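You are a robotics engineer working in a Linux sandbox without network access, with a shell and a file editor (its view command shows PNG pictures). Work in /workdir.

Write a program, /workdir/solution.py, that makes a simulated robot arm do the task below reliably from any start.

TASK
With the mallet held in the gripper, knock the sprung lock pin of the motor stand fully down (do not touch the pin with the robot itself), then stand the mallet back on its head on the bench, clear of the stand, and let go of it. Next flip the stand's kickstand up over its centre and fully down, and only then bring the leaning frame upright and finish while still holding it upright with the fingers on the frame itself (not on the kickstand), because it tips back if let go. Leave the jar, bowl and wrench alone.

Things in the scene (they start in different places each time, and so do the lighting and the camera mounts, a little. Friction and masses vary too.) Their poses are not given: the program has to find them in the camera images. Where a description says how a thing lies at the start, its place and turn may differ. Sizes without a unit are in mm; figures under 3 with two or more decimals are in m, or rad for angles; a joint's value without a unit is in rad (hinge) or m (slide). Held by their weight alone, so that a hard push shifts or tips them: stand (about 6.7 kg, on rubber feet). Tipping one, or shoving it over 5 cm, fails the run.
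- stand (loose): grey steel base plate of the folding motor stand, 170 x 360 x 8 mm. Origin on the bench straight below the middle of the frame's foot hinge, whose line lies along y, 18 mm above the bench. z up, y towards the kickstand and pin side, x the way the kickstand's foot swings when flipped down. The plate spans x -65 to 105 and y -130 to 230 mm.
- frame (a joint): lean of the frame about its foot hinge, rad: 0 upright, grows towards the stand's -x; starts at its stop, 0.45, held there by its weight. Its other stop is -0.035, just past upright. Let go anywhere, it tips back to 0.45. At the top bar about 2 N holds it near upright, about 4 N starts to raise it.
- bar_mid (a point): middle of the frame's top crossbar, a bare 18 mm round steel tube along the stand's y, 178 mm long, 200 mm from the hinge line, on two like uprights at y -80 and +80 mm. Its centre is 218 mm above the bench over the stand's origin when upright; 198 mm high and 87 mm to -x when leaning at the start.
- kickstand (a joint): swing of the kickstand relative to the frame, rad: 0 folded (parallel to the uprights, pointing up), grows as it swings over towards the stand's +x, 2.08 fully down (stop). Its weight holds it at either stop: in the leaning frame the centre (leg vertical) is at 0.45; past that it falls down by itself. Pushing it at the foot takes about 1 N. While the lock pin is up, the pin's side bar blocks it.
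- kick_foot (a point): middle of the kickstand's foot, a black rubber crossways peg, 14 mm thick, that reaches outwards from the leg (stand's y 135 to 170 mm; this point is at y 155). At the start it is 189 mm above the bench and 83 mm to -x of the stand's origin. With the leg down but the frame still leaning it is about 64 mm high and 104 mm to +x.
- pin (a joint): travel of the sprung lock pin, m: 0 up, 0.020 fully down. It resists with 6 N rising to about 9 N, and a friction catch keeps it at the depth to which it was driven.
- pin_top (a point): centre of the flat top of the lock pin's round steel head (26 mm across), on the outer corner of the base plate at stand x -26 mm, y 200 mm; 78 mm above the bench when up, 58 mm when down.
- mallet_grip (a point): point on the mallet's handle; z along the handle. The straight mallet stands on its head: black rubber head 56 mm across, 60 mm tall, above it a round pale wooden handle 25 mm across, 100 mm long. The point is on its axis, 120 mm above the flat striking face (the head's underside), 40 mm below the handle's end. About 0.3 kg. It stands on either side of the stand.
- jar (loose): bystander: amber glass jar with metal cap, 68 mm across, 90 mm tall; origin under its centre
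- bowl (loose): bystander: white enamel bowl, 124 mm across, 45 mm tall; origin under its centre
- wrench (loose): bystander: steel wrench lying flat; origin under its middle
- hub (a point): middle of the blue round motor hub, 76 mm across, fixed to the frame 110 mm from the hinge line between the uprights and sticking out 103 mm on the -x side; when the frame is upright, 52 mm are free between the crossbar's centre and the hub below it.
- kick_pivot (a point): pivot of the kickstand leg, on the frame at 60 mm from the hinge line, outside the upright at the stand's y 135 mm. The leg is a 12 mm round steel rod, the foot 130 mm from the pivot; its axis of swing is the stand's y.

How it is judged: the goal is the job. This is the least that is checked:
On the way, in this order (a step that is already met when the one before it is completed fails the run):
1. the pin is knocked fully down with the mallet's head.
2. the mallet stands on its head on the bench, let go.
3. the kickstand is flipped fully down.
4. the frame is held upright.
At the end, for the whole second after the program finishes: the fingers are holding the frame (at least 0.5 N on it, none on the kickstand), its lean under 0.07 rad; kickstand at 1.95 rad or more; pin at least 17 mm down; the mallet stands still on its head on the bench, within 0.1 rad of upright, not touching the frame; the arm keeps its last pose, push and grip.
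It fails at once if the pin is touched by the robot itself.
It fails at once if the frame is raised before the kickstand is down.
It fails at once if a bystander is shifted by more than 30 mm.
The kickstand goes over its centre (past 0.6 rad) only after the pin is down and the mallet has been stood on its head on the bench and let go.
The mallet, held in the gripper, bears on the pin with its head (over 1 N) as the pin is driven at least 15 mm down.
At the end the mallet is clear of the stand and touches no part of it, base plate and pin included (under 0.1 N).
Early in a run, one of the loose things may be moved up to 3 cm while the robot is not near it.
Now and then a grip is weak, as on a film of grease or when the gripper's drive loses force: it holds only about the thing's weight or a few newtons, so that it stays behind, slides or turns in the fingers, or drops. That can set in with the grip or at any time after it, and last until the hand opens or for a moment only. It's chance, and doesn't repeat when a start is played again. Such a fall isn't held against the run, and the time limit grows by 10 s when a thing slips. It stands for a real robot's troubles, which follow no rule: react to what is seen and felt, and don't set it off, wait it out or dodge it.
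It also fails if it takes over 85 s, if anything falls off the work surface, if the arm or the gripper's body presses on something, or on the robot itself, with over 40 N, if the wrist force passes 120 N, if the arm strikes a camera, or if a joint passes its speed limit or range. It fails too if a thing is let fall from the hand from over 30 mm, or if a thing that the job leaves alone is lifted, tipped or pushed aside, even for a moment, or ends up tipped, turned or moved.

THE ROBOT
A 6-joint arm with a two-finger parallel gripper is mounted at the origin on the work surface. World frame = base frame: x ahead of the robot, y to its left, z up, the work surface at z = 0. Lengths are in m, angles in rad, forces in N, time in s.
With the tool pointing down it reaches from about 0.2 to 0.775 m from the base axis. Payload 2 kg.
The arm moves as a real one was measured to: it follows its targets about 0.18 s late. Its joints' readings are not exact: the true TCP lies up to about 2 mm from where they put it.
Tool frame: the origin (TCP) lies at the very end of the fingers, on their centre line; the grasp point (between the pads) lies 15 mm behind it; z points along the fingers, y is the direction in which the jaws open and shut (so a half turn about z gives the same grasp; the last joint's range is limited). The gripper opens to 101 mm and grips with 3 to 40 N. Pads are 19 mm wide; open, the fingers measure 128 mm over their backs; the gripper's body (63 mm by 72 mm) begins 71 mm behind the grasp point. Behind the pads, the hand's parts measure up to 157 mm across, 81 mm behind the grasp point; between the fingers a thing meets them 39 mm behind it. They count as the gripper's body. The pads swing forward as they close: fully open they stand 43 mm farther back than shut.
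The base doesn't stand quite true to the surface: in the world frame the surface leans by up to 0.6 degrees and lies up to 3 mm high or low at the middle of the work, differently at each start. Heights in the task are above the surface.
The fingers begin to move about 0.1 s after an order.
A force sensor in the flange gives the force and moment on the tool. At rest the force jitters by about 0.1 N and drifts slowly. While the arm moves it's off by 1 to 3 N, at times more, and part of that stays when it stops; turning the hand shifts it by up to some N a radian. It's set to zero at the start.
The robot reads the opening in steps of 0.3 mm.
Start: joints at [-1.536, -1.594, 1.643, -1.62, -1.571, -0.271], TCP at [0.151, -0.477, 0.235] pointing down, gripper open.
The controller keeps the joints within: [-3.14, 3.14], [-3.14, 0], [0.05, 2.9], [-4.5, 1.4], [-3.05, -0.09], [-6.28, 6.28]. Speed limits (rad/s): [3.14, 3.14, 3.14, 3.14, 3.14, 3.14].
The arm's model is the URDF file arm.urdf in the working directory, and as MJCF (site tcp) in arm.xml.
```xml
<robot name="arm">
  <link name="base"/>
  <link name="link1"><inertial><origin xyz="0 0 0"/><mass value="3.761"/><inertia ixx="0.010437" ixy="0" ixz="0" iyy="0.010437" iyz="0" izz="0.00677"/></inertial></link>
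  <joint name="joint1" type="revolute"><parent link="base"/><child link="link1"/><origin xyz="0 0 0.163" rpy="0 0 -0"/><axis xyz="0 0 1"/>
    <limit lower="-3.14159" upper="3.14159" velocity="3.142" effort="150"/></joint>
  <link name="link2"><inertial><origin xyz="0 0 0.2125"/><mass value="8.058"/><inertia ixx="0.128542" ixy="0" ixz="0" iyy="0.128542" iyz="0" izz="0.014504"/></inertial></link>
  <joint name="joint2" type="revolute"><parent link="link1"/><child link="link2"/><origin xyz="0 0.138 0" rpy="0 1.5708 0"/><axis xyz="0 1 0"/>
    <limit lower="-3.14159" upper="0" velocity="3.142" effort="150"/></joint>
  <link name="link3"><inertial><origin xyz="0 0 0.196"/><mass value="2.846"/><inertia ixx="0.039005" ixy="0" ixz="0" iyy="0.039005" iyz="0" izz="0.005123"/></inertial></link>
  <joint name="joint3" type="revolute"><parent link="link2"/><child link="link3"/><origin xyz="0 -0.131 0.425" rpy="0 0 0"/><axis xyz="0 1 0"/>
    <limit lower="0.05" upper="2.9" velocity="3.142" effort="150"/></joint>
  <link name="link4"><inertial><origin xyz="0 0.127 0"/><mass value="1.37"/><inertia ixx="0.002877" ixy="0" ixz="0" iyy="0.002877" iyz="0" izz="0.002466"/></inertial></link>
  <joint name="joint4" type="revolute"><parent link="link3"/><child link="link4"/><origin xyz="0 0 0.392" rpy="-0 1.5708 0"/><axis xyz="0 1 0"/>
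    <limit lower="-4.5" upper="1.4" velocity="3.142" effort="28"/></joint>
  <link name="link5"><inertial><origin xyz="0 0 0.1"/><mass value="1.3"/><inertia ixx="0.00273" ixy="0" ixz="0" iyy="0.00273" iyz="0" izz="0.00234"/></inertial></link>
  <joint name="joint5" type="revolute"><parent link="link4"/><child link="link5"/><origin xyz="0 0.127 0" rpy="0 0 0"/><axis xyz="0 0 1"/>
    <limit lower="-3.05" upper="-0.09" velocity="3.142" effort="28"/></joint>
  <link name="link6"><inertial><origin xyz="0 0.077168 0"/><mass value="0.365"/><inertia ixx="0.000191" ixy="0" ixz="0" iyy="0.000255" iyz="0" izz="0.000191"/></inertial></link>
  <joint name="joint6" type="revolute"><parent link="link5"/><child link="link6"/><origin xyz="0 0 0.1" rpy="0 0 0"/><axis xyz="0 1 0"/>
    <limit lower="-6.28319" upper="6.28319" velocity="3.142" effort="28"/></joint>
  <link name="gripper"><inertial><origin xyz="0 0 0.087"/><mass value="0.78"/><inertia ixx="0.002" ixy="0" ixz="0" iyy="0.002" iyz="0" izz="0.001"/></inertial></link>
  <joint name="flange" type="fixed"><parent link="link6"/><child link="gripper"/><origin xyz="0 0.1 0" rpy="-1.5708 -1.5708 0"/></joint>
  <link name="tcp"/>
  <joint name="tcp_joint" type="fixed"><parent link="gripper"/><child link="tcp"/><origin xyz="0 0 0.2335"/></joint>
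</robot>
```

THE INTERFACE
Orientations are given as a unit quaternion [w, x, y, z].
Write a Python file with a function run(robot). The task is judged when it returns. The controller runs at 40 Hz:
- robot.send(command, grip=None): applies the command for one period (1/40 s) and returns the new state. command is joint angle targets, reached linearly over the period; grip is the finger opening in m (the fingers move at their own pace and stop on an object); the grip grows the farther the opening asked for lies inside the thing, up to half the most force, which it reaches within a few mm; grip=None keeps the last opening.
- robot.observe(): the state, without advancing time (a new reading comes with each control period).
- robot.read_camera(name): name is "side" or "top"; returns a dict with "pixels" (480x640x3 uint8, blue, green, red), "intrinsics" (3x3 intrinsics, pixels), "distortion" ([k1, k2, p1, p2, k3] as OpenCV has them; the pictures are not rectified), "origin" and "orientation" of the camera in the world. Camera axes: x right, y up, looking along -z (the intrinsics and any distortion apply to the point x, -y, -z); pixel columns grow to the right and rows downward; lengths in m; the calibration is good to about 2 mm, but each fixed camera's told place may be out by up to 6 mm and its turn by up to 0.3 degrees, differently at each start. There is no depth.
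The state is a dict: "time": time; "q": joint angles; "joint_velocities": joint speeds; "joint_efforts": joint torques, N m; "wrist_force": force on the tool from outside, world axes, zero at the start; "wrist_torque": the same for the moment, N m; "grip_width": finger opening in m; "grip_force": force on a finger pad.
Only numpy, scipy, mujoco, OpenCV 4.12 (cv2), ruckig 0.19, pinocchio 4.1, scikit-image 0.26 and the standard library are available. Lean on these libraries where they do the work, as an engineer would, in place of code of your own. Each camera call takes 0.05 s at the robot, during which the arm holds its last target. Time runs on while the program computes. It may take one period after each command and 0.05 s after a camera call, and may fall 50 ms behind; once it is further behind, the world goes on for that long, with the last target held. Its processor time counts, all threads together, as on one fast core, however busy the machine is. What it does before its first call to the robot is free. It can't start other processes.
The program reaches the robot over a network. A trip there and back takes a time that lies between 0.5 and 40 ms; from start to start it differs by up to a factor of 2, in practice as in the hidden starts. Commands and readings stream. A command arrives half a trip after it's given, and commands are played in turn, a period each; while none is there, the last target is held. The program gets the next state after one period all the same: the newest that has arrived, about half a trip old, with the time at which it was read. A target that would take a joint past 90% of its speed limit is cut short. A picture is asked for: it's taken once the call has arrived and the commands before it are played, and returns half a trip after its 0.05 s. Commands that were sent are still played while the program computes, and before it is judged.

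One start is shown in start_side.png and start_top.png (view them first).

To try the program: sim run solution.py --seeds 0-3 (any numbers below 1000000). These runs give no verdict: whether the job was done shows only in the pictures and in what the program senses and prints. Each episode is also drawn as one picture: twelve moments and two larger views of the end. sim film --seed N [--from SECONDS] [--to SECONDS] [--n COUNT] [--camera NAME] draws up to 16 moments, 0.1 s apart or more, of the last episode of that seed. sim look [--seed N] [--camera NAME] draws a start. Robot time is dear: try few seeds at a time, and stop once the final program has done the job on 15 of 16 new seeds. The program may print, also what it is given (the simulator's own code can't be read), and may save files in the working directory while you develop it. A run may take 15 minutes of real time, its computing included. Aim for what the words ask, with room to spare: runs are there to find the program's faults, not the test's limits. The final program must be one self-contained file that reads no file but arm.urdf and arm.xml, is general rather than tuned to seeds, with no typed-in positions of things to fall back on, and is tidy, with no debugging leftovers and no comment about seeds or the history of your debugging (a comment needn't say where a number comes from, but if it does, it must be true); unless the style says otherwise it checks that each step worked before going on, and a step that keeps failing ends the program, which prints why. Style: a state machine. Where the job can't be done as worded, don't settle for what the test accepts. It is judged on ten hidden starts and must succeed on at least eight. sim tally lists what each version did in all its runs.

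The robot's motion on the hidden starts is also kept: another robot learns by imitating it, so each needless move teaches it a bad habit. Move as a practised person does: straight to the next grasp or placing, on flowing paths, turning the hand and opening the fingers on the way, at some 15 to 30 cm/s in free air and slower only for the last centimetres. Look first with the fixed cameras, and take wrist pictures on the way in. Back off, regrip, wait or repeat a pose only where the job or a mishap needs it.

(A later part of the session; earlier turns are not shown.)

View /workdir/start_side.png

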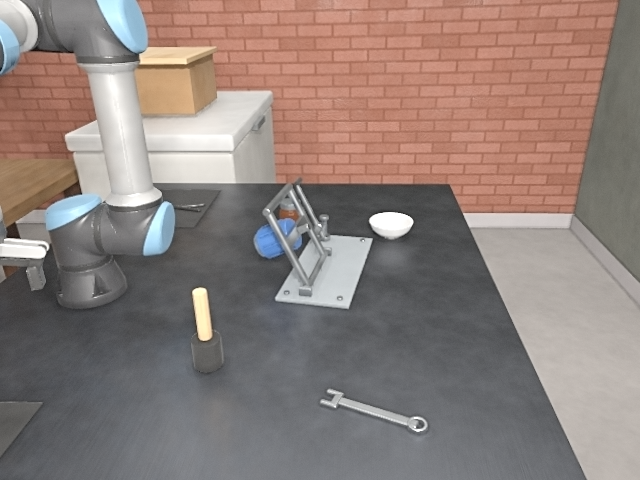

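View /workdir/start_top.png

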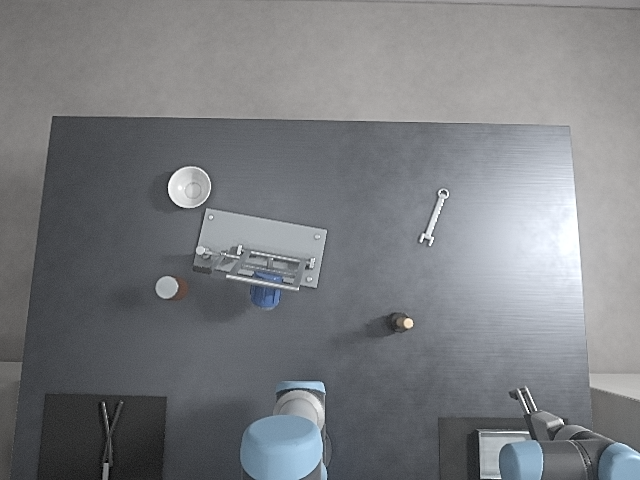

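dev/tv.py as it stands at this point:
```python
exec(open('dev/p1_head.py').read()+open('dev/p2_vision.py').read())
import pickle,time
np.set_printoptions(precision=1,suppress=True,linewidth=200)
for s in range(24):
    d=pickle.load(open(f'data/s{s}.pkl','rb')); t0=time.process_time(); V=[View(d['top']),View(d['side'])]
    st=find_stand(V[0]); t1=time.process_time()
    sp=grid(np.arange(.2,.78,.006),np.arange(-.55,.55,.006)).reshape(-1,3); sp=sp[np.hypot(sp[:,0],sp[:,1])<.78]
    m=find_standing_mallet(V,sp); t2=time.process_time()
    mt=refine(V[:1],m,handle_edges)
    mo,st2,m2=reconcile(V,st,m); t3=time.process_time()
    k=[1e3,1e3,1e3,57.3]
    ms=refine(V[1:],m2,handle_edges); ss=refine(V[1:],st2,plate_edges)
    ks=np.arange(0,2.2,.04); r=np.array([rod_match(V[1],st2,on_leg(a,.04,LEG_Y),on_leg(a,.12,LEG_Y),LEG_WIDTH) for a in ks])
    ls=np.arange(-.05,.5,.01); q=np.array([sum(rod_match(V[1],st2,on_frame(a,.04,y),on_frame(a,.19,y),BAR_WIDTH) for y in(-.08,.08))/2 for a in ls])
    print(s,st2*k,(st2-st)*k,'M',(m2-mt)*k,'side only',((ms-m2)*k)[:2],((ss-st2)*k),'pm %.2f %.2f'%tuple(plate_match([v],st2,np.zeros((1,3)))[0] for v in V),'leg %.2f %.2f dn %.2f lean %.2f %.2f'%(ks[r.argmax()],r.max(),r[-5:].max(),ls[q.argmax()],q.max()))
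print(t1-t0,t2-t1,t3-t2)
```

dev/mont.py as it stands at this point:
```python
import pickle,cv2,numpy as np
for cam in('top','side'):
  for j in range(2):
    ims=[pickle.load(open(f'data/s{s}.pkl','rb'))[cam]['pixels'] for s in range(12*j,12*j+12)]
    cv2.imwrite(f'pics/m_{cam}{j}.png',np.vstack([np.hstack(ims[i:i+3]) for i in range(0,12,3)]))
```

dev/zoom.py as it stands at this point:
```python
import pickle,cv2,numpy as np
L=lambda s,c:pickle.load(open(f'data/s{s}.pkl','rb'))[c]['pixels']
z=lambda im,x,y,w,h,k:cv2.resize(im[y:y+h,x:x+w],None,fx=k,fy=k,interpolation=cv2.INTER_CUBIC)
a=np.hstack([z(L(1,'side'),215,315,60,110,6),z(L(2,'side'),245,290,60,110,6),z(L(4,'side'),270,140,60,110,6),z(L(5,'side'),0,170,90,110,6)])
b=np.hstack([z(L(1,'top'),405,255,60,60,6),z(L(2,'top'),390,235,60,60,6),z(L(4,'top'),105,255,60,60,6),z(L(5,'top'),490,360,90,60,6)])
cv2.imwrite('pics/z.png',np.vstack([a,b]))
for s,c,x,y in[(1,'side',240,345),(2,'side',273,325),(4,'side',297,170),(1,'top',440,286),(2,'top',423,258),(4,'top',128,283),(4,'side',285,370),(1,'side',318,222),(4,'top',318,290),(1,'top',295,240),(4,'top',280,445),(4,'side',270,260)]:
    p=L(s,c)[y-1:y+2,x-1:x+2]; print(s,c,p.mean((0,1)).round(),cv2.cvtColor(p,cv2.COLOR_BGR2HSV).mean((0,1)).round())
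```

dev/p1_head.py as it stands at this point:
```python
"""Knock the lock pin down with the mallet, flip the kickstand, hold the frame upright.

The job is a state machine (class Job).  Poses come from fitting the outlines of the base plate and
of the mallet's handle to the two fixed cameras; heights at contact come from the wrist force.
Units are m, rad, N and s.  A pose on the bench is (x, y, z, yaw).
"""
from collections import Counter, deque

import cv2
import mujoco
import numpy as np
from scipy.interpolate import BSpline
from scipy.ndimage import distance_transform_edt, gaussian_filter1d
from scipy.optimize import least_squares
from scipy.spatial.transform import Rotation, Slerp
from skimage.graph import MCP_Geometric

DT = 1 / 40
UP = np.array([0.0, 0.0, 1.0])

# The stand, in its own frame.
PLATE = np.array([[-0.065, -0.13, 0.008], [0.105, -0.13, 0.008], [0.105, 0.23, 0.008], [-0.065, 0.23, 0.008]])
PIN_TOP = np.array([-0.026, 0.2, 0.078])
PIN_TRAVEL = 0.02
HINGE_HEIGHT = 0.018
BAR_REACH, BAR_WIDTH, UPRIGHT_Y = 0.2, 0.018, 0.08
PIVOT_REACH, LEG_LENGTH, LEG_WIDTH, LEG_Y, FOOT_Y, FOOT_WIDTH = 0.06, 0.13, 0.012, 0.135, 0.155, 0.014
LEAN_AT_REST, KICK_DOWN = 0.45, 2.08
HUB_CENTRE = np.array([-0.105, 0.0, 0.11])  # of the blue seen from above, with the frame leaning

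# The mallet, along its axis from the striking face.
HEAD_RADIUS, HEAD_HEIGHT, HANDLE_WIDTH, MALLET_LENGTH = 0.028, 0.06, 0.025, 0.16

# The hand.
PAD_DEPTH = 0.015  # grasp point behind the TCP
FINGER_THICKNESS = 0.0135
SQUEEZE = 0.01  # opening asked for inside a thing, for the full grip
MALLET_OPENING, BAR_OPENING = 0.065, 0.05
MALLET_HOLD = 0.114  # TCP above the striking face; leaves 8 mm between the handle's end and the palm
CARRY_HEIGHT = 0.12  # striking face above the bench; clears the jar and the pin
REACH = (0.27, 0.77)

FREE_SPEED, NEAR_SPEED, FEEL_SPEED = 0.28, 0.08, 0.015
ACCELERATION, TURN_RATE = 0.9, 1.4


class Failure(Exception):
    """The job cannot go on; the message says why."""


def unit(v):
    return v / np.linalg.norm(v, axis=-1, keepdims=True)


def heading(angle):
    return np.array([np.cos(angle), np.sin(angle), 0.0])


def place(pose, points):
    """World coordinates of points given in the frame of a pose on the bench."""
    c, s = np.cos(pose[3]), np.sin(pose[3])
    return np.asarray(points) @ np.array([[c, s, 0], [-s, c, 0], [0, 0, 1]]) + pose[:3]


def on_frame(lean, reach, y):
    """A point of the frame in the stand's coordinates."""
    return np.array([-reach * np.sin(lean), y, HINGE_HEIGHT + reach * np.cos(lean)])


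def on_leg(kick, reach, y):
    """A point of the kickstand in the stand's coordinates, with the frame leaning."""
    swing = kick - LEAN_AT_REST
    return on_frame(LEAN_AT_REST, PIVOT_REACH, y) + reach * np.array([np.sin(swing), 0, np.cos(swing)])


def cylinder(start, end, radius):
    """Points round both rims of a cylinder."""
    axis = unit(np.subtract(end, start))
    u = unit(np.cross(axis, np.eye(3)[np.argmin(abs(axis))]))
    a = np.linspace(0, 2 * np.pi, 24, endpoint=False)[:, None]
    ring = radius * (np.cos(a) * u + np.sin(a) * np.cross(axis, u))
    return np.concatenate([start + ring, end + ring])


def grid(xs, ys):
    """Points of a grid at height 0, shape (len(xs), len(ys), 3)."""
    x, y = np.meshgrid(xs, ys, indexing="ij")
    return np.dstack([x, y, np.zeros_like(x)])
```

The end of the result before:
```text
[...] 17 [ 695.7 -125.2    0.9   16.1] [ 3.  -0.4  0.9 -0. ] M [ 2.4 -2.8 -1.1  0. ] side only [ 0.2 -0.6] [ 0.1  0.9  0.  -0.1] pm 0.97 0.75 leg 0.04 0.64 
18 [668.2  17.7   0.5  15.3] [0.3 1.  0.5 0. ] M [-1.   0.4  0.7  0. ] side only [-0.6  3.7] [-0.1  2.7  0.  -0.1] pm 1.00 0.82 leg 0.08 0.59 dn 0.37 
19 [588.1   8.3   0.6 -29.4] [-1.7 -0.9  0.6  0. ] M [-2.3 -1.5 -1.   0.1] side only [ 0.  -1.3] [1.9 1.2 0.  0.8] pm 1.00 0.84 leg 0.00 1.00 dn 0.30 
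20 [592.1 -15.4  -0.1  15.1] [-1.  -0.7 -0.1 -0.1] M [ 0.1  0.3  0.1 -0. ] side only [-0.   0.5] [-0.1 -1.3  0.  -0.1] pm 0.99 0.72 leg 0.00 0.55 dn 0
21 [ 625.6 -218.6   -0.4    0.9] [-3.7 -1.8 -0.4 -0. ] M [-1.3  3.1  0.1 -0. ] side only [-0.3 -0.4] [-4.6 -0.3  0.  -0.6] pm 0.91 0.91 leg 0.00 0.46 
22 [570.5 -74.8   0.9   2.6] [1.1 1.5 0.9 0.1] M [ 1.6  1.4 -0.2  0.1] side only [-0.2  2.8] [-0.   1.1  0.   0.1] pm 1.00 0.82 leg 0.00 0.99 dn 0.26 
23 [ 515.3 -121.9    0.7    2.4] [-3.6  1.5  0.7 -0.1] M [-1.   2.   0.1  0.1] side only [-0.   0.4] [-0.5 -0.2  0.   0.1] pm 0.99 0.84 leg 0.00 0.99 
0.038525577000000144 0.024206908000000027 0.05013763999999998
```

```bash
cd /workdir; sed -i 's/^from scipy.interpolate import BSpline/from ruckig import InputParameter, Ruckig, Trajectory\nfrom scipy.interpolate import BSpline/' dev/p1_head.py
cat > dev/p3_motion.py <<'E'
# -------------------------------------------------------------------------------------- planning


def distance_to_segment(points, start, end):
    """Horizontal distance."""
    points, span = (points - start)[..., :2], np.subtract(end, start)[:2]
    share = np.clip(points @ span / (span @ span), 0, 1)
    return np.linalg.norm(points - share[..., None] * span, axis=-1)


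def frame_clearance(stand, points):
    """Horizontal distance from the tall parts of the stand, with the frame leaning and the leg folded."""
    foot = on_leg(0, LEG_LENGTH, LEG_Y)
    parts = [(on_frame(LEAN_AT_REST, 0.135, -0.055), on_frame(LEAN_AT_REST, 0.135, 0.1), 0.042),
             ([-0.02, 0, 0], [-0.125, 0, 0], 0.04),
             (on_leg(0, 0, LEG_Y), foot, LEG_WIDTH / 2),
             (foot, on_leg(0, LEG_LENGTH, 0.17), FOOT_WIDTH / 2)]
    return np.min([distance_to_segment(points, *place(stand, [a, b])) - radius for a, b, radius in parts], axis=0)


def plate_clearance(stand, points):
    """Horizontal distance from the base plate; negative over it."""
    local = place([0, 0, 0, -stand[3]], points - stand[:3])[..., :2]
    beyond = np.maximum(PLATE[0, :2] - local, local - PLATE[2, :2])
    return np.linalg.norm(np.maximum(beyond, 0), axis=-1) + np.minimum(beyond.max(axis=-1), 0)


class Bench:
    """A map of the bench within reach, which knows how far each cell is from the bystanders."""

    CELL = 0.01

    def __init__(self, top, stand, mallet):
        self.cells = grid(np.arange(0.1, 0.8, self.CELL), np.arange(-0.6, 0.6, self.CELL))
        self.radius = np.linalg.norm(self.cells, axis=-1)
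        smooth = cv2.GaussianBlur(top.pixels, (5, 5), 0)
        relief = cv2.morphologyEx(smooth, cv2.MORPH_GRADIENT, np.ones((5, 5))).max(axis=2)
        cluttered = sample(relief, top.project(self.cells + 0.045 * UP)) > 50
        cluttered &= (plate_clearance(stand, self.cells) > 0.02) & (frame_clearance(stand, self.cells) > 0.04)
        handle_end = top.point_at_height(top.project(mallet[:3] + MALLET_LENGTH * UP), 0.045)
        cluttered &= distance_to_segment(self.cells, mallet[:3], handle_end) > 0.055
        self.room = distance_transform_edt(~cluttered) * self.CELL

    def cell(self, point):
        index = np.round((point[:2] - self.cells[0, 0, :2]) / self.CELL).astype(int)
        return tuple(np.clip(index, 0, np.subtract(self.room.shape, 1)))

    def routes_from(self, point, stand):
        """Cheapest ways to carry the mallet: round the frame, and beside bystanders rather than over them."""
        clearance = frame_clearance(stand, self.cells)
        cost = (1 + 30 * np.clip((0.075 - clearance) / 0.045, 0, 3) ** 3 + 3 * np.clip((0.06 - self.room) / 0.03, 0, 1)
                + 30 * ((self.radius < REACH[0]) | (self.radius > REACH[1])))
        routes = MCP_Geometric(cost)
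        return routes, routes.find_costs([self.cell(point)])[0] * self.CELL

    def route(self, start, goal, stand):
        """Evenly spaced points on the bench between start and goal, which are left out."""
        routes, _ = self.routes_from(start, stand)
        points = self.cells[tuple(np.transpose(routes.traceback(self.cell(goal))))]
        points = gaussian_filter1d(points, 2, axis=0, mode="nearest")
        count = max(2, round(len(points) * self.CELL / 0.06))
        return points[np.linspace(0, len(points) - 1, count + 1).round().astype(int)[1:-1]]

    def free_spot(self, start, onward, stand):
        """Where to stand the mallet with the least way from `start` and then on to `onward`."""
        _, way = self.routes_from(start, stand)
        free = ((self.room > 0.085) & (plate_clearance(stand, self.cells) > 0.075)
                & (frame_clearance(stand, self.cells) > 0.1) & (self.radius > REACH[0] + 0.05) & (self.radius < REACH[1]))
        if not free.any():
            raise Failure("there is no free spot on the bench for the mallet")
        total = way + np.linalg.norm((self.cells - onward)[..., :2], axis=-1)
        return self.cells[free][total[free].argmin()]


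def timed_path(controls, speed, start_speed, end_speed, least_time):
    """Points, one a period, along the B-spline of the control points; slower in tight bends."""
    degree = min(3, len(controls) - 1)
    knots = np.concatenate([[0] * degree, np.linspace(0, 1, len(controls) - degree + 1), [1] * degree])
    points = BSpline(knots, np.array(controls), degree)(np.linspace(0, 1, 200))
    chords = np.diff(points, axis=0)
    lengths = np.maximum(np.linalg.norm(chords, axis=1), 1e-9)
    bend = np.linalg.norm(np.gradient(chords / lengths[:, None], axis=0), axis=1) / lengths
    stretch = gaussian_filter1d(np.clip(speed * np.sqrt(bend / ACCELERATION), 1, 3), 8, mode="nearest")
    stations = np.append(0, np.cumsum(lengths * stretch))

    goal, profile = InputParameter(1), Trajectory(1)
    goal.current_position, goal.current_velocity = [0], [min(start_speed * stretch[0], speed)]
    goal.target_position, goal.target_velocity = [stations[-1]], [min(end_speed * stretch[-1], speed)]
    goal.max_velocity, goal.max_acceleration, goal.max_jerk = [speed], [ACCELERATION], [8 * ACCELERATION]
    Ruckig(1).calculate(goal, profile)
    periods = int(np.ceil(max(profile.duration, least_time, DT) / DT))
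    progress = [profile.at_time(t)[0][0] for t in np.linspace(0, profile.duration, periods + 1)[1:]]
    return np.column_stack([np.interp(progress, stations, column) for column in points.T])


# ------------------------------------------------------------------------------------------- arm


def hand_rotation(pointing, jaws):
    return Rotation.from_matrix(np.column_stack([np.cross(jaws, pointing), jaws, pointing]))


class Arm:
    """Cartesian moves.  `position` and `rotation` are the commanded TCP pose."""

    def __init__(self, robot):
        self.model = mujoco.MjModel.from_xml_path("arm.xml")
        self.data = mujoco.MjData(self.model)
        self.robot = robot
        self.state = robot.observe()
        self.joints = np.array(self.state["q"])
        self.position, self.rotation = self.forward(self.joints)
        self.opening = self.state["grip_width"]
        self.speed = 0.0
        self.forces = deque([self.state["wrist_force"]], maxlen=12)

    def forward(self, joints):
        self.data.qpos[:] = joints
        mujoco.mj_kinematics(self.model, self.data)
        return self.data.site_xpos[0].copy(), Rotation.from_matrix(self.data.site_xmat[0].reshape(3, 3))

    def inverse(self, position, rotation, joints):
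        """The joints for a pose, starting from nearby joints; None if it is out of reach."""
        jacobian = np.zeros((6, 6))
        for _ in range(30):
            now, turned = self.forward(joints)
            error = np.append(position - now, (rotation * turned.inv()).as_rotvec())
            if np.linalg.norm(error) < 2e-5:
                low, high = self.model.jnt_range.T
                return joints if np.all((low + 0.03 < joints) & (joints < high - 0.03)) else None
            mujoco.mj_comPos(self.model, self.data)
            mujoco.mj_jacSite(self.model, self.data, jacobian[:3], jacobian[3:], 0)
            change = np.linalg.solve(jacobian.T @ jacobian + 1e-5 * np.eye(6), jacobian.T @ error)
            joints = joints + change / max(1, abs(change).max() / 0.3)
        return None

    @property
    def measured(self):
        return self.forward(self.state["q"])[0]

    @property
    def force(self):
        return np.mean(list(self.forces)[-2:], axis=0)

    @property
    def usual_force(self):
        """The wrist force over the last 0.3 s, as a zero for what is felt next."""
        return np.median(self.forces, axis=0)

    def pointing_down(self, jaws):
        """Of the two hand rotations with the jaws along a direction, the nearer."""
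        return hand_rotation(-UP, jaws * np.copysign(1, jaws @ self.rotation.apply([0, 1, 0])))

    def step(self, position=None, rotation=None):
        position = self.position if position is None else position
        rotation = self.rotation if rotation is None else rotation
        joints = self.inverse(position, rotation, self.joints)
        if joints is None:
            raise Failure(f"the arm cannot reach {np.round(position, 3)}")
        self.speed = np.linalg.norm(position - self.position) / DT
        self.joints, self.position, self.rotation = joints, position, rotation
        self.state = self.robot.send(joints, grip=self.opening)
        self.forces.append(self.state["wrist_force"])

    def wait(self, seconds, until=lambda: False):
        """Stand still; True if the condition came about in time."""
        for _ in range(round(seconds / DT)):
            self.step()
            if until():
                return True
        return False

    def glide(self, controls, rotation=None, speed=FREE_SPEED, end_speed=0.0, turning=(0.0, 0.85), abort=lambda: False):
        """One flowing move past the control points, turning the hand in the `turning` share of it.

        Returns False if `abort` ended it.
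        """
        turn = Slerp([0, 1], Rotation.concatenate([self.rotation, self.rotation if rotation is None else rotation]))
        least_time = (turn(1) * turn(0).inv()).magnitude() / TURN_RATE / (turning[1] - turning[0])
        points = timed_path([self.position, *controls], speed, self.speed, end_speed, least_time)
        share = np.interp(np.arange(1, len(points) + 1) / len(points), turning, [0, 1])
        for point, turned in zip(points, turn(share * share * (3 - 2 * share))):
            self.step(point, turned)
            if abort():
                return False
        self.speed = end_speed
        return True

    def halt(self):
        """Stop where the arm really is, rather than at the target it is still following."""
        self.step(self.measured)
        self.speed = 0.0


E
cat > dev/p4_job.py <<'E'
# ------------------------------------------------------------------------------------------- job


class Job:
    """The state machine.  Each state is a method that returns the next state, or None at the end."""

    MAX_VISITS = 4

    def __init__(self, robot):
        self.robot = robot
        self.arm = Arm(robot)
        self.mounts = {"top": np.zeros(6), "side": np.zeros(6)}
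        self.stand = self.mallet = self.bench = None
        self.hold = MALLET_HOLD
        self.pin_down = False

    def run(self):
        state, visits = self.survey, Counter()
        while state is not None:
            visits[state.__name__] += 1
            if visits[state.__name__] > self.MAX_VISITS:
                raise Failure(f"'{state.__name__}' did not work in {self.MAX_VISITS} tries")
            self.say(state.__name__)
            state = state()

    def say(self, text):
        print(f"{self.arm.state['time']:5.1f} s  {text}")

    def look(self, *names):
        return [View(self.robot.read_camera(name), self.mounts[name]) for name in names or self.mounts]

    def at_stand(self, point):
        return place(self.stand, point)

    def stand_seen_in(self, views):
        """The stand's pose in these views, and how far that shifts its pin or its crossbar."""
        guesses = [self.stand + [0, 0, 0, turn] for turn in np.linspace(-0.2, 0.2, 9)]
        pose = refine(views, search_plate(views, guesses, 0.048)[0], plate_edges)
        here, there = (plate_match(views, p, np.zeros((1, 3)))[0] for p in (self.stand, pose))
        if there < max(here, 0.4):
            return self.stand, 0.0
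        marks = [PIN_TOP, on_frame(LEAN_AT_REST, BAR_REACH, 0)]
        return pose, np.linalg.norm(place(pose, marks) - self.at_stand(marks), axis=1).max()

    def follow_stand(self, views):
        """Take over the stand's pose if it has been moved; True if so."""
        pose, shift = self.stand_seen_in(views)
        if shift > 0.004:
            self.say(f"the stand has moved by {shift * 1000:.0f} mm")
            self.stand = pose
        return shift > 0.004

    def mallet_near(self, views, point, span):
        steps = np.arange(-span, span, 0.005)
        return find_standing_mallet(views, grid(steps, steps).reshape(-1, 3) + point)

    def holds(self, width):
        return abs(self.arm.state["grip_width"] - width) < 0.004

    def mallet_gone(self):
        return not self.holds(HANDLE_WIDTH)

    def grip(self, width, meanwhile=lambda: None):
        """Close on a thing of this width; True if the pads bear on it."""
        arm = self.arm
        arm.opening = width - SQUEEZE
        arm.step()
        meanwhile()
        arm.wait(1.2, lambda: arm.state["grip_force"] > 15 and self.holds(width))
        return self.holds(width) and arm.state["grip_force"] > 0.5

    def let_go(self, width, opening):
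        self.arm.opening = opening
        self.arm.wait(1.0, lambda: self.arm.state["grip_width"] > width + 0.008)

    def carry_controls(self, goal):
        """Control points that take the mallet up, along a free route and to above the goal."""
        arm, height = self.arm, CARRY_HEIGHT + self.hold
        start = arm.position * [1, 1, 0]
        rise = [arm.position + (height - arm.position[2]) * share * UP for share in (0.55, 1.05)]
        route = self.bench.route(start, goal, self.stand) + height * UP
        return [*rise, *route, goal * [1, 1, 0] + (height + 0.01) * UP]

    # States.

    def survey(self):
        views = self.look()
        spots = grid(np.arange(0.15, 0.8, 0.006), np.arange(-0.6, 0.6, 0.006)).reshape(-1, 3)
        stand = find_stand(views[0])
        mallet = find_standing_mallet(views, spots[np.linalg.norm(spots, axis=1) < 0.8])
        if stand is None or mallet is None:
            self.say(f"the {'stand' if stand is None else 'mallet'} is not seen")
            return self.survey
        mounts, self.stand, self.mallet = reconcile(views, stand, mallet)
        self.mounts = dict(zip(self.mounts, mounts))
        self.bench = Bench(views[0], self.stand, self.mallet)
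        return self.reach_for_mallet

    def reach_for_mallet(self):
        arm = self.arm
        above = self.mallet[:3] + (MALLET_LENGTH + 0.03) * UP
        jaws = [heading(self.stand[3] + np.pi / 2 + turn) for turn in (0, -0.4, 0.4, -0.8, 0.8, -1.2, 1.2, 1.57)]
        room = [frame_clearance(self.stand, above + np.outer([-0.06, 0.06], j)).min() for j in jaws]
        middle = (arm.position + above) / 2 * [1, 1, 0]
        middle = middle * max(1, 0.36 / np.linalg.norm(middle)) + 0.28 * UP
        arm.opening = MALLET_OPENING
        arm.glide([middle, above + 0.08 * UP, above], arm.pointing_down(jaws[np.argmax(np.minimum(room, 0.04))]),
                  end_speed=NEAR_SPEED)
        return self.grip_mallet

    def grip_mallet(self):
        arm = self.arm
        seen = self.mallet_near(self.look("side"), self.mallet[:3], 0.045)
        if seen is None or np.linalg.norm((seen - self.mallet)[:2] * [1, 0.4]) > 0.003:
            seen = self.mallet_near(self.look(), self.mallet[:3], 0.045)
            if seen is None:
                return self.find_mallet
            self.say(f"the mallet has moved by {np.linalg.norm((seen - self.mallet)[:2]) * 1000:.0f} mm")
            self.mallet, arm.speed = seen, 0.0
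        self.hold = MALLET_HOLD
        grasp = self.mallet[:3] + self.hold * UP
        above = np.append(grasp[:2], arm.position[2])
        arm.glide([above - 0.005 * UP, above - 0.02 * UP, grasp], speed=0.15)
        if not self.grip(HANDLE_WIDTH, lambda: self.follow_stand(self.look())):
            self.say("the fingers missed the handle")
            return self.find_mallet
        return self.put_mallet_down if self.pin_down else self.carry_to_pin

    def carry_to_pin(self):
        arm = self.arm
        pin = self.at_stand(PIN_TOP)
        controls = self.carry_controls(pin) + [pin + (self.hold + 0.025) * UP]
        if not arm.glide(controls, arm.pointing_down(heading(self.stand[3] + np.pi / 2)), end_speed=NEAR_SPEED,
                         abort=self.mallet_gone):
            return self.find_mallet
        if self.stand_seen_in(self.look("side"))[1] > 0.008 and self.follow_stand(self.look()):
            arm.speed = 0.0
            arm.glide([np.append(self.at_stand(PIN_TOP)[:2], arm.position[2])])
        return self.knock_pin

    def knock_pin(self):
        """One downward stroke that meets the pin at speed and eases off as the pin reaches its stop."""
        arm = self.arm
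        zero, met = arm.usual_force[2], None
        bottom = self.at_stand(PIN_TOP)[2] - PIN_TRAVEL + self.hold
        lowest = bottom - 0.022
        while arm.position[2] > lowest:
            speed = np.clip(8 * (arm.position[2] - bottom - 0.002), FEEL_SPEED, NEAR_SPEED)
            arm.step(arm.position - speed * DT * UP)
            push, height = arm.force[2] - zero, arm.measured[2]
            if self.mallet_gone():
                return self.find_mallet
            if met is None and push > 4:
                met, bottom = height, height - PIN_TRAVEL
            if push > 17:
                break
        arm.halt()
        self.say(f"met {met} stop {height:.4f} expected {lowest+.022:.4f} push {push:.1f}")
        self.hold = height - (self.at_stand(PIN_TOP)[2] - PIN_TRAVEL)
        self.pin_down = True
        return self.put_mallet_down

    def put_mallet_down(self):
        arm = self.arm
        spot = self.bench.free_spot(arm.position, self.at_stand(on_leg(0, LEG_LENGTH, FOOT_Y)), self.stand)
        controls = self.carry_controls(spot) + [spot + (self.hold + h) * UP for h in (0.06, 0.008)]
        if not arm.glide(controls, arm.pointing_down(heading(self.stand[3])), end_speed=0.025, turning=(0.15, 0.9),
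                         abort=self.mallet_gone):
            return self.find_mallet
        zero = arm.usual_force[2]
        while arm.force[2] - zero < 4 and arm.position[2] > self.hold - 0.02:
            arm.step(arm.position - 0.02 * DT * UP)
        arm.halt()
        self.let_go(HANDLE_WIDTH, BAR_OPENING)
        views = self.look()
        self.mallet = self.mallet_near(views, spot, 0.02)
        self.say(f"spot {spot} seen {self.mallet} z {arm.position[2]-self.hold:.4f}")
        self.follow_stand(views)
        return self.flip_kickstand

    def flip_kickstand(self):
        """Sweep the foot over its centre with the back of a finger; the leg falls the rest of the way."""
        arm = self.arm
        lead = np.array([BAR_OPENING / 2 + FINGER_THICKNESS + FOOT_WIDTH / 2, 0, 0.02])
        sweep = [self.at_stand(on_leg(kick, LEG_LENGTH, FOOT_Y) - lead) for kick in (0, 0.3, 0.6, 0.85)]
        behind = sweep[0] - 0.02 * heading(self.stand[3])
        arm.glide([arm.position + 0.055 * UP, arm.position + 0.085 * UP, behind - 0.03 * heading(self.stand[3]) + 0.005 * UP, behind],
                  arm.pointing_down(heading(self.stand[3])), end_speed=NEAR_SPEED)
        arm.glide(sweep, speed=0.12, end_speed=0.06)
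        return self.grip_frame

    def bar_grasp(self, lean):
        return self.at_stand(on_frame(lean, BAR_REACH, 0)) - PAD_DEPTH * UP

    def grip_frame(self):
        arm = self.arm
        grasp = self.bar_grasp(LEAN_AT_REST - 0.03)
        arm.glide([arm.position + 0.02 * heading(self.stand[3]) + 0.03 * UP, self.at_stand([-0.03, 0.08, 0.27]), grasp + 0.09 * UP, grasp + 0.04 * UP], end_speed=NEAR_SPEED)
        views = self.look()
        self.say(str([round(rod_match(v, self.stand, on_leg(KICK_DOWN, 0.04, LEG_Y), on_leg(KICK_DOWN, 0.12, LEG_Y), LEG_WIDTH), 2) for v in views]))
        arm.glide([grasp], speed=0.15)
        self.grip(BAR_WIDTH)
        return self.raise_frame

    def raise_frame(self):
        arm = self.arm
        arm.glide([self.bar_grasp(lean) for lean in np.linspace(LEAN_AT_REST - 0.03, 0.005, 6)[1:]], speed=0.12)
        arm.wait(0.3)
        self.look()
        return None

    def find_mallet(self):
        self.arm.wait(1.0)
        self.look()
        raise Failure("lost")


def run(robot):
    try:
        Job(robot).run()
        print("done")
    except Failure as reason:
        print(f"gave up: {reason}")
E
cat > dev/wrap.py <<'E'

import pickle as _pk, time as _tm, os as _os
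_run = run
class _Log:
    def __init__(s, r): s.r=r; s.rows=[]; s.shots=[]; s.t=0
    def observe(s): return s.r.observe()
    def send(s, q, grip=None):
        st=s.r.send(q, grip=grip); s.t=st['time']; s.rows.append((np.array(q),grip,st)); return st
    def read_camera(s, n):
        c=s.r.read_camera(n); s.shots.append((s.t,n,c)); return c
_jobs=[]
_init=Job.__init__
def _i(self,r): _jobs.append(self); _init(self,r)
Job.__init__=_i
def run(robot):
    L=_Log(robot)
    try: _run(L)
    finally:
        j=_jobs[-1]; L.read_camera('top'); L.read_camera('side')
        k=f'{int(_tm.time()*1000)}_{_os.getpid()}'
        _pk.dump(dict(rows=L.rows,shots=L.shots,stand=j.stand,mallet=j.mallet,mounts=j.mounts),open(f'/workdir/data/log_{k}.pkl','wb'))
        print('LOG',k)
E
cat > dev/go.sh <<'E'
#!/bin/bash
# usage: go.sh seeds [extra patch file]
cd /workdir; cat dev/p1_head.py dev/p2_vision.py dev/p3_motion.py dev/p4_job.py > solution.py
cat solution.py $2 dev/wrap.py > dev/try.py
sim run dev/try.py --seeds $1 > data/out.txt 2>&1
awk '/^seed/{s=$2; sub(":","",s)} /LOG/{system("mv data/log_"$2".pkl data/r"s".pkl"); next} {print}' data/out.txt
E
chmod +x dev/go.sh
cat > dev/tb.py <<'E'
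exec(open('dev/p1_head.py').read()+open('dev/p2_vision.py').read()+open('dev/p3_motion.py').read())
import pickle,time
ims=[]
for s in range(24):
    d=pickle.load(open(f'data/s{s}.pkl','rb')); V=[View(d['top']),View(d['side'])]
    st=find_stand(V[0])
    sp=grid(np.arange(.2,.78,.006),np.arange(-.55,.55,.006)).reshape(-1,3); sp=sp[np.hypot(sp[:,0],sp[:,1])<.78]
    m=find_standing_mallet(V,sp); mo,st,m=reconcile(V,st,m); t0=time.process_time()
    B=Bench(V[0],st,m); pin=place(st,PIN_TOP); t1=time.process_time()
    r=B.route(m[:3],pin,st); t2=time.process_time(); spot=B.free_spot(pin,place(st,on_leg(0,LEG_LENGTH,FOOT_Y)),st); r2=B.route(pin,spot,st)
    im=V[0].pixels.copy(); P=lambda p:V[0].project(p).astype(int)
    for u in P(B.cells[B.room==0]+.045*UP): cv2.circle(im,tuple(u),1,(0,0,255),-1)
    cl=[]
    for a,rr,b,c in((m[:3],r,pin,(0,255,0)),(pin,r2,spot,(0,255,255))):
        pts=timed_path(np.array([a,a,*rr,b,b])*[1,1,0],.28,0,0,0); cv2.polylines(im,[P(pts+.04*UP)],False,c,1); cl+=[frame_clearance(st,pts).min(),np.linalg.norm(pts,axis=1).max()]
    cv2.circle(im,tuple(P(spot)),10,(0,255,255),1)
    print(s,np.round(cl,3),end=' | ')
    ims.append(im[120:400,90:520])
print(t1-t0,t2-t1)
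cv2.imwrite('pics/z.png',np.vstack([np.hstack(ims[i:i+4]) for i in range(0,24,4)]))
E
python dev/tb.py
```

View /workdir/pics/z.png

```text
0 [0.057 0.643 0.057 0.661] | 1 [0.053 0.762 0.05  0.687] | 2 [0.055 0.701 0.053 0.607] | 3 [0.057 0.613 0.055 0.613] | 4 [0.057 0.646 0.055 0.556] | 5 [0.055 0.648 0.054 0.648] | 6 [0.052 0.697 0.049 0.697] | 7 [0.056 0.676 0.057 0.77 ] | 8 [0.057 0.629 0.056 0.629] | 9 [0.049 0.651 0.052 0.651] | 10 [0.053 0.705 0.057 0.74 ] | 11 [0.054 0.687 0.055 0.687] | 12 [0.056 0.725 0.05  0.627] | 13 [0.057 0.707 0.056 0.54 ] | 14 [0.057 0.614 0.054 0.614] | 15 [0.05  0.623 0.057 0.753] | 16 [0.056 0.645 0.056 0.645] | 17 [0.055 0.618 0.053 0.618] | 18 [0.057 0.625 0.055 0.625] | 19 [0.057 0.716 0.049 0.692] | 20 [0.053 0.543 0.055 0.543] | 21 [0.057 0.624 0.057 0.607] | 22 [0.056 0.663 0.057 0.587] | 23 [0.054 0.668 0.056 0.487] | 0.015297454999999793 0.005096847999999987
```

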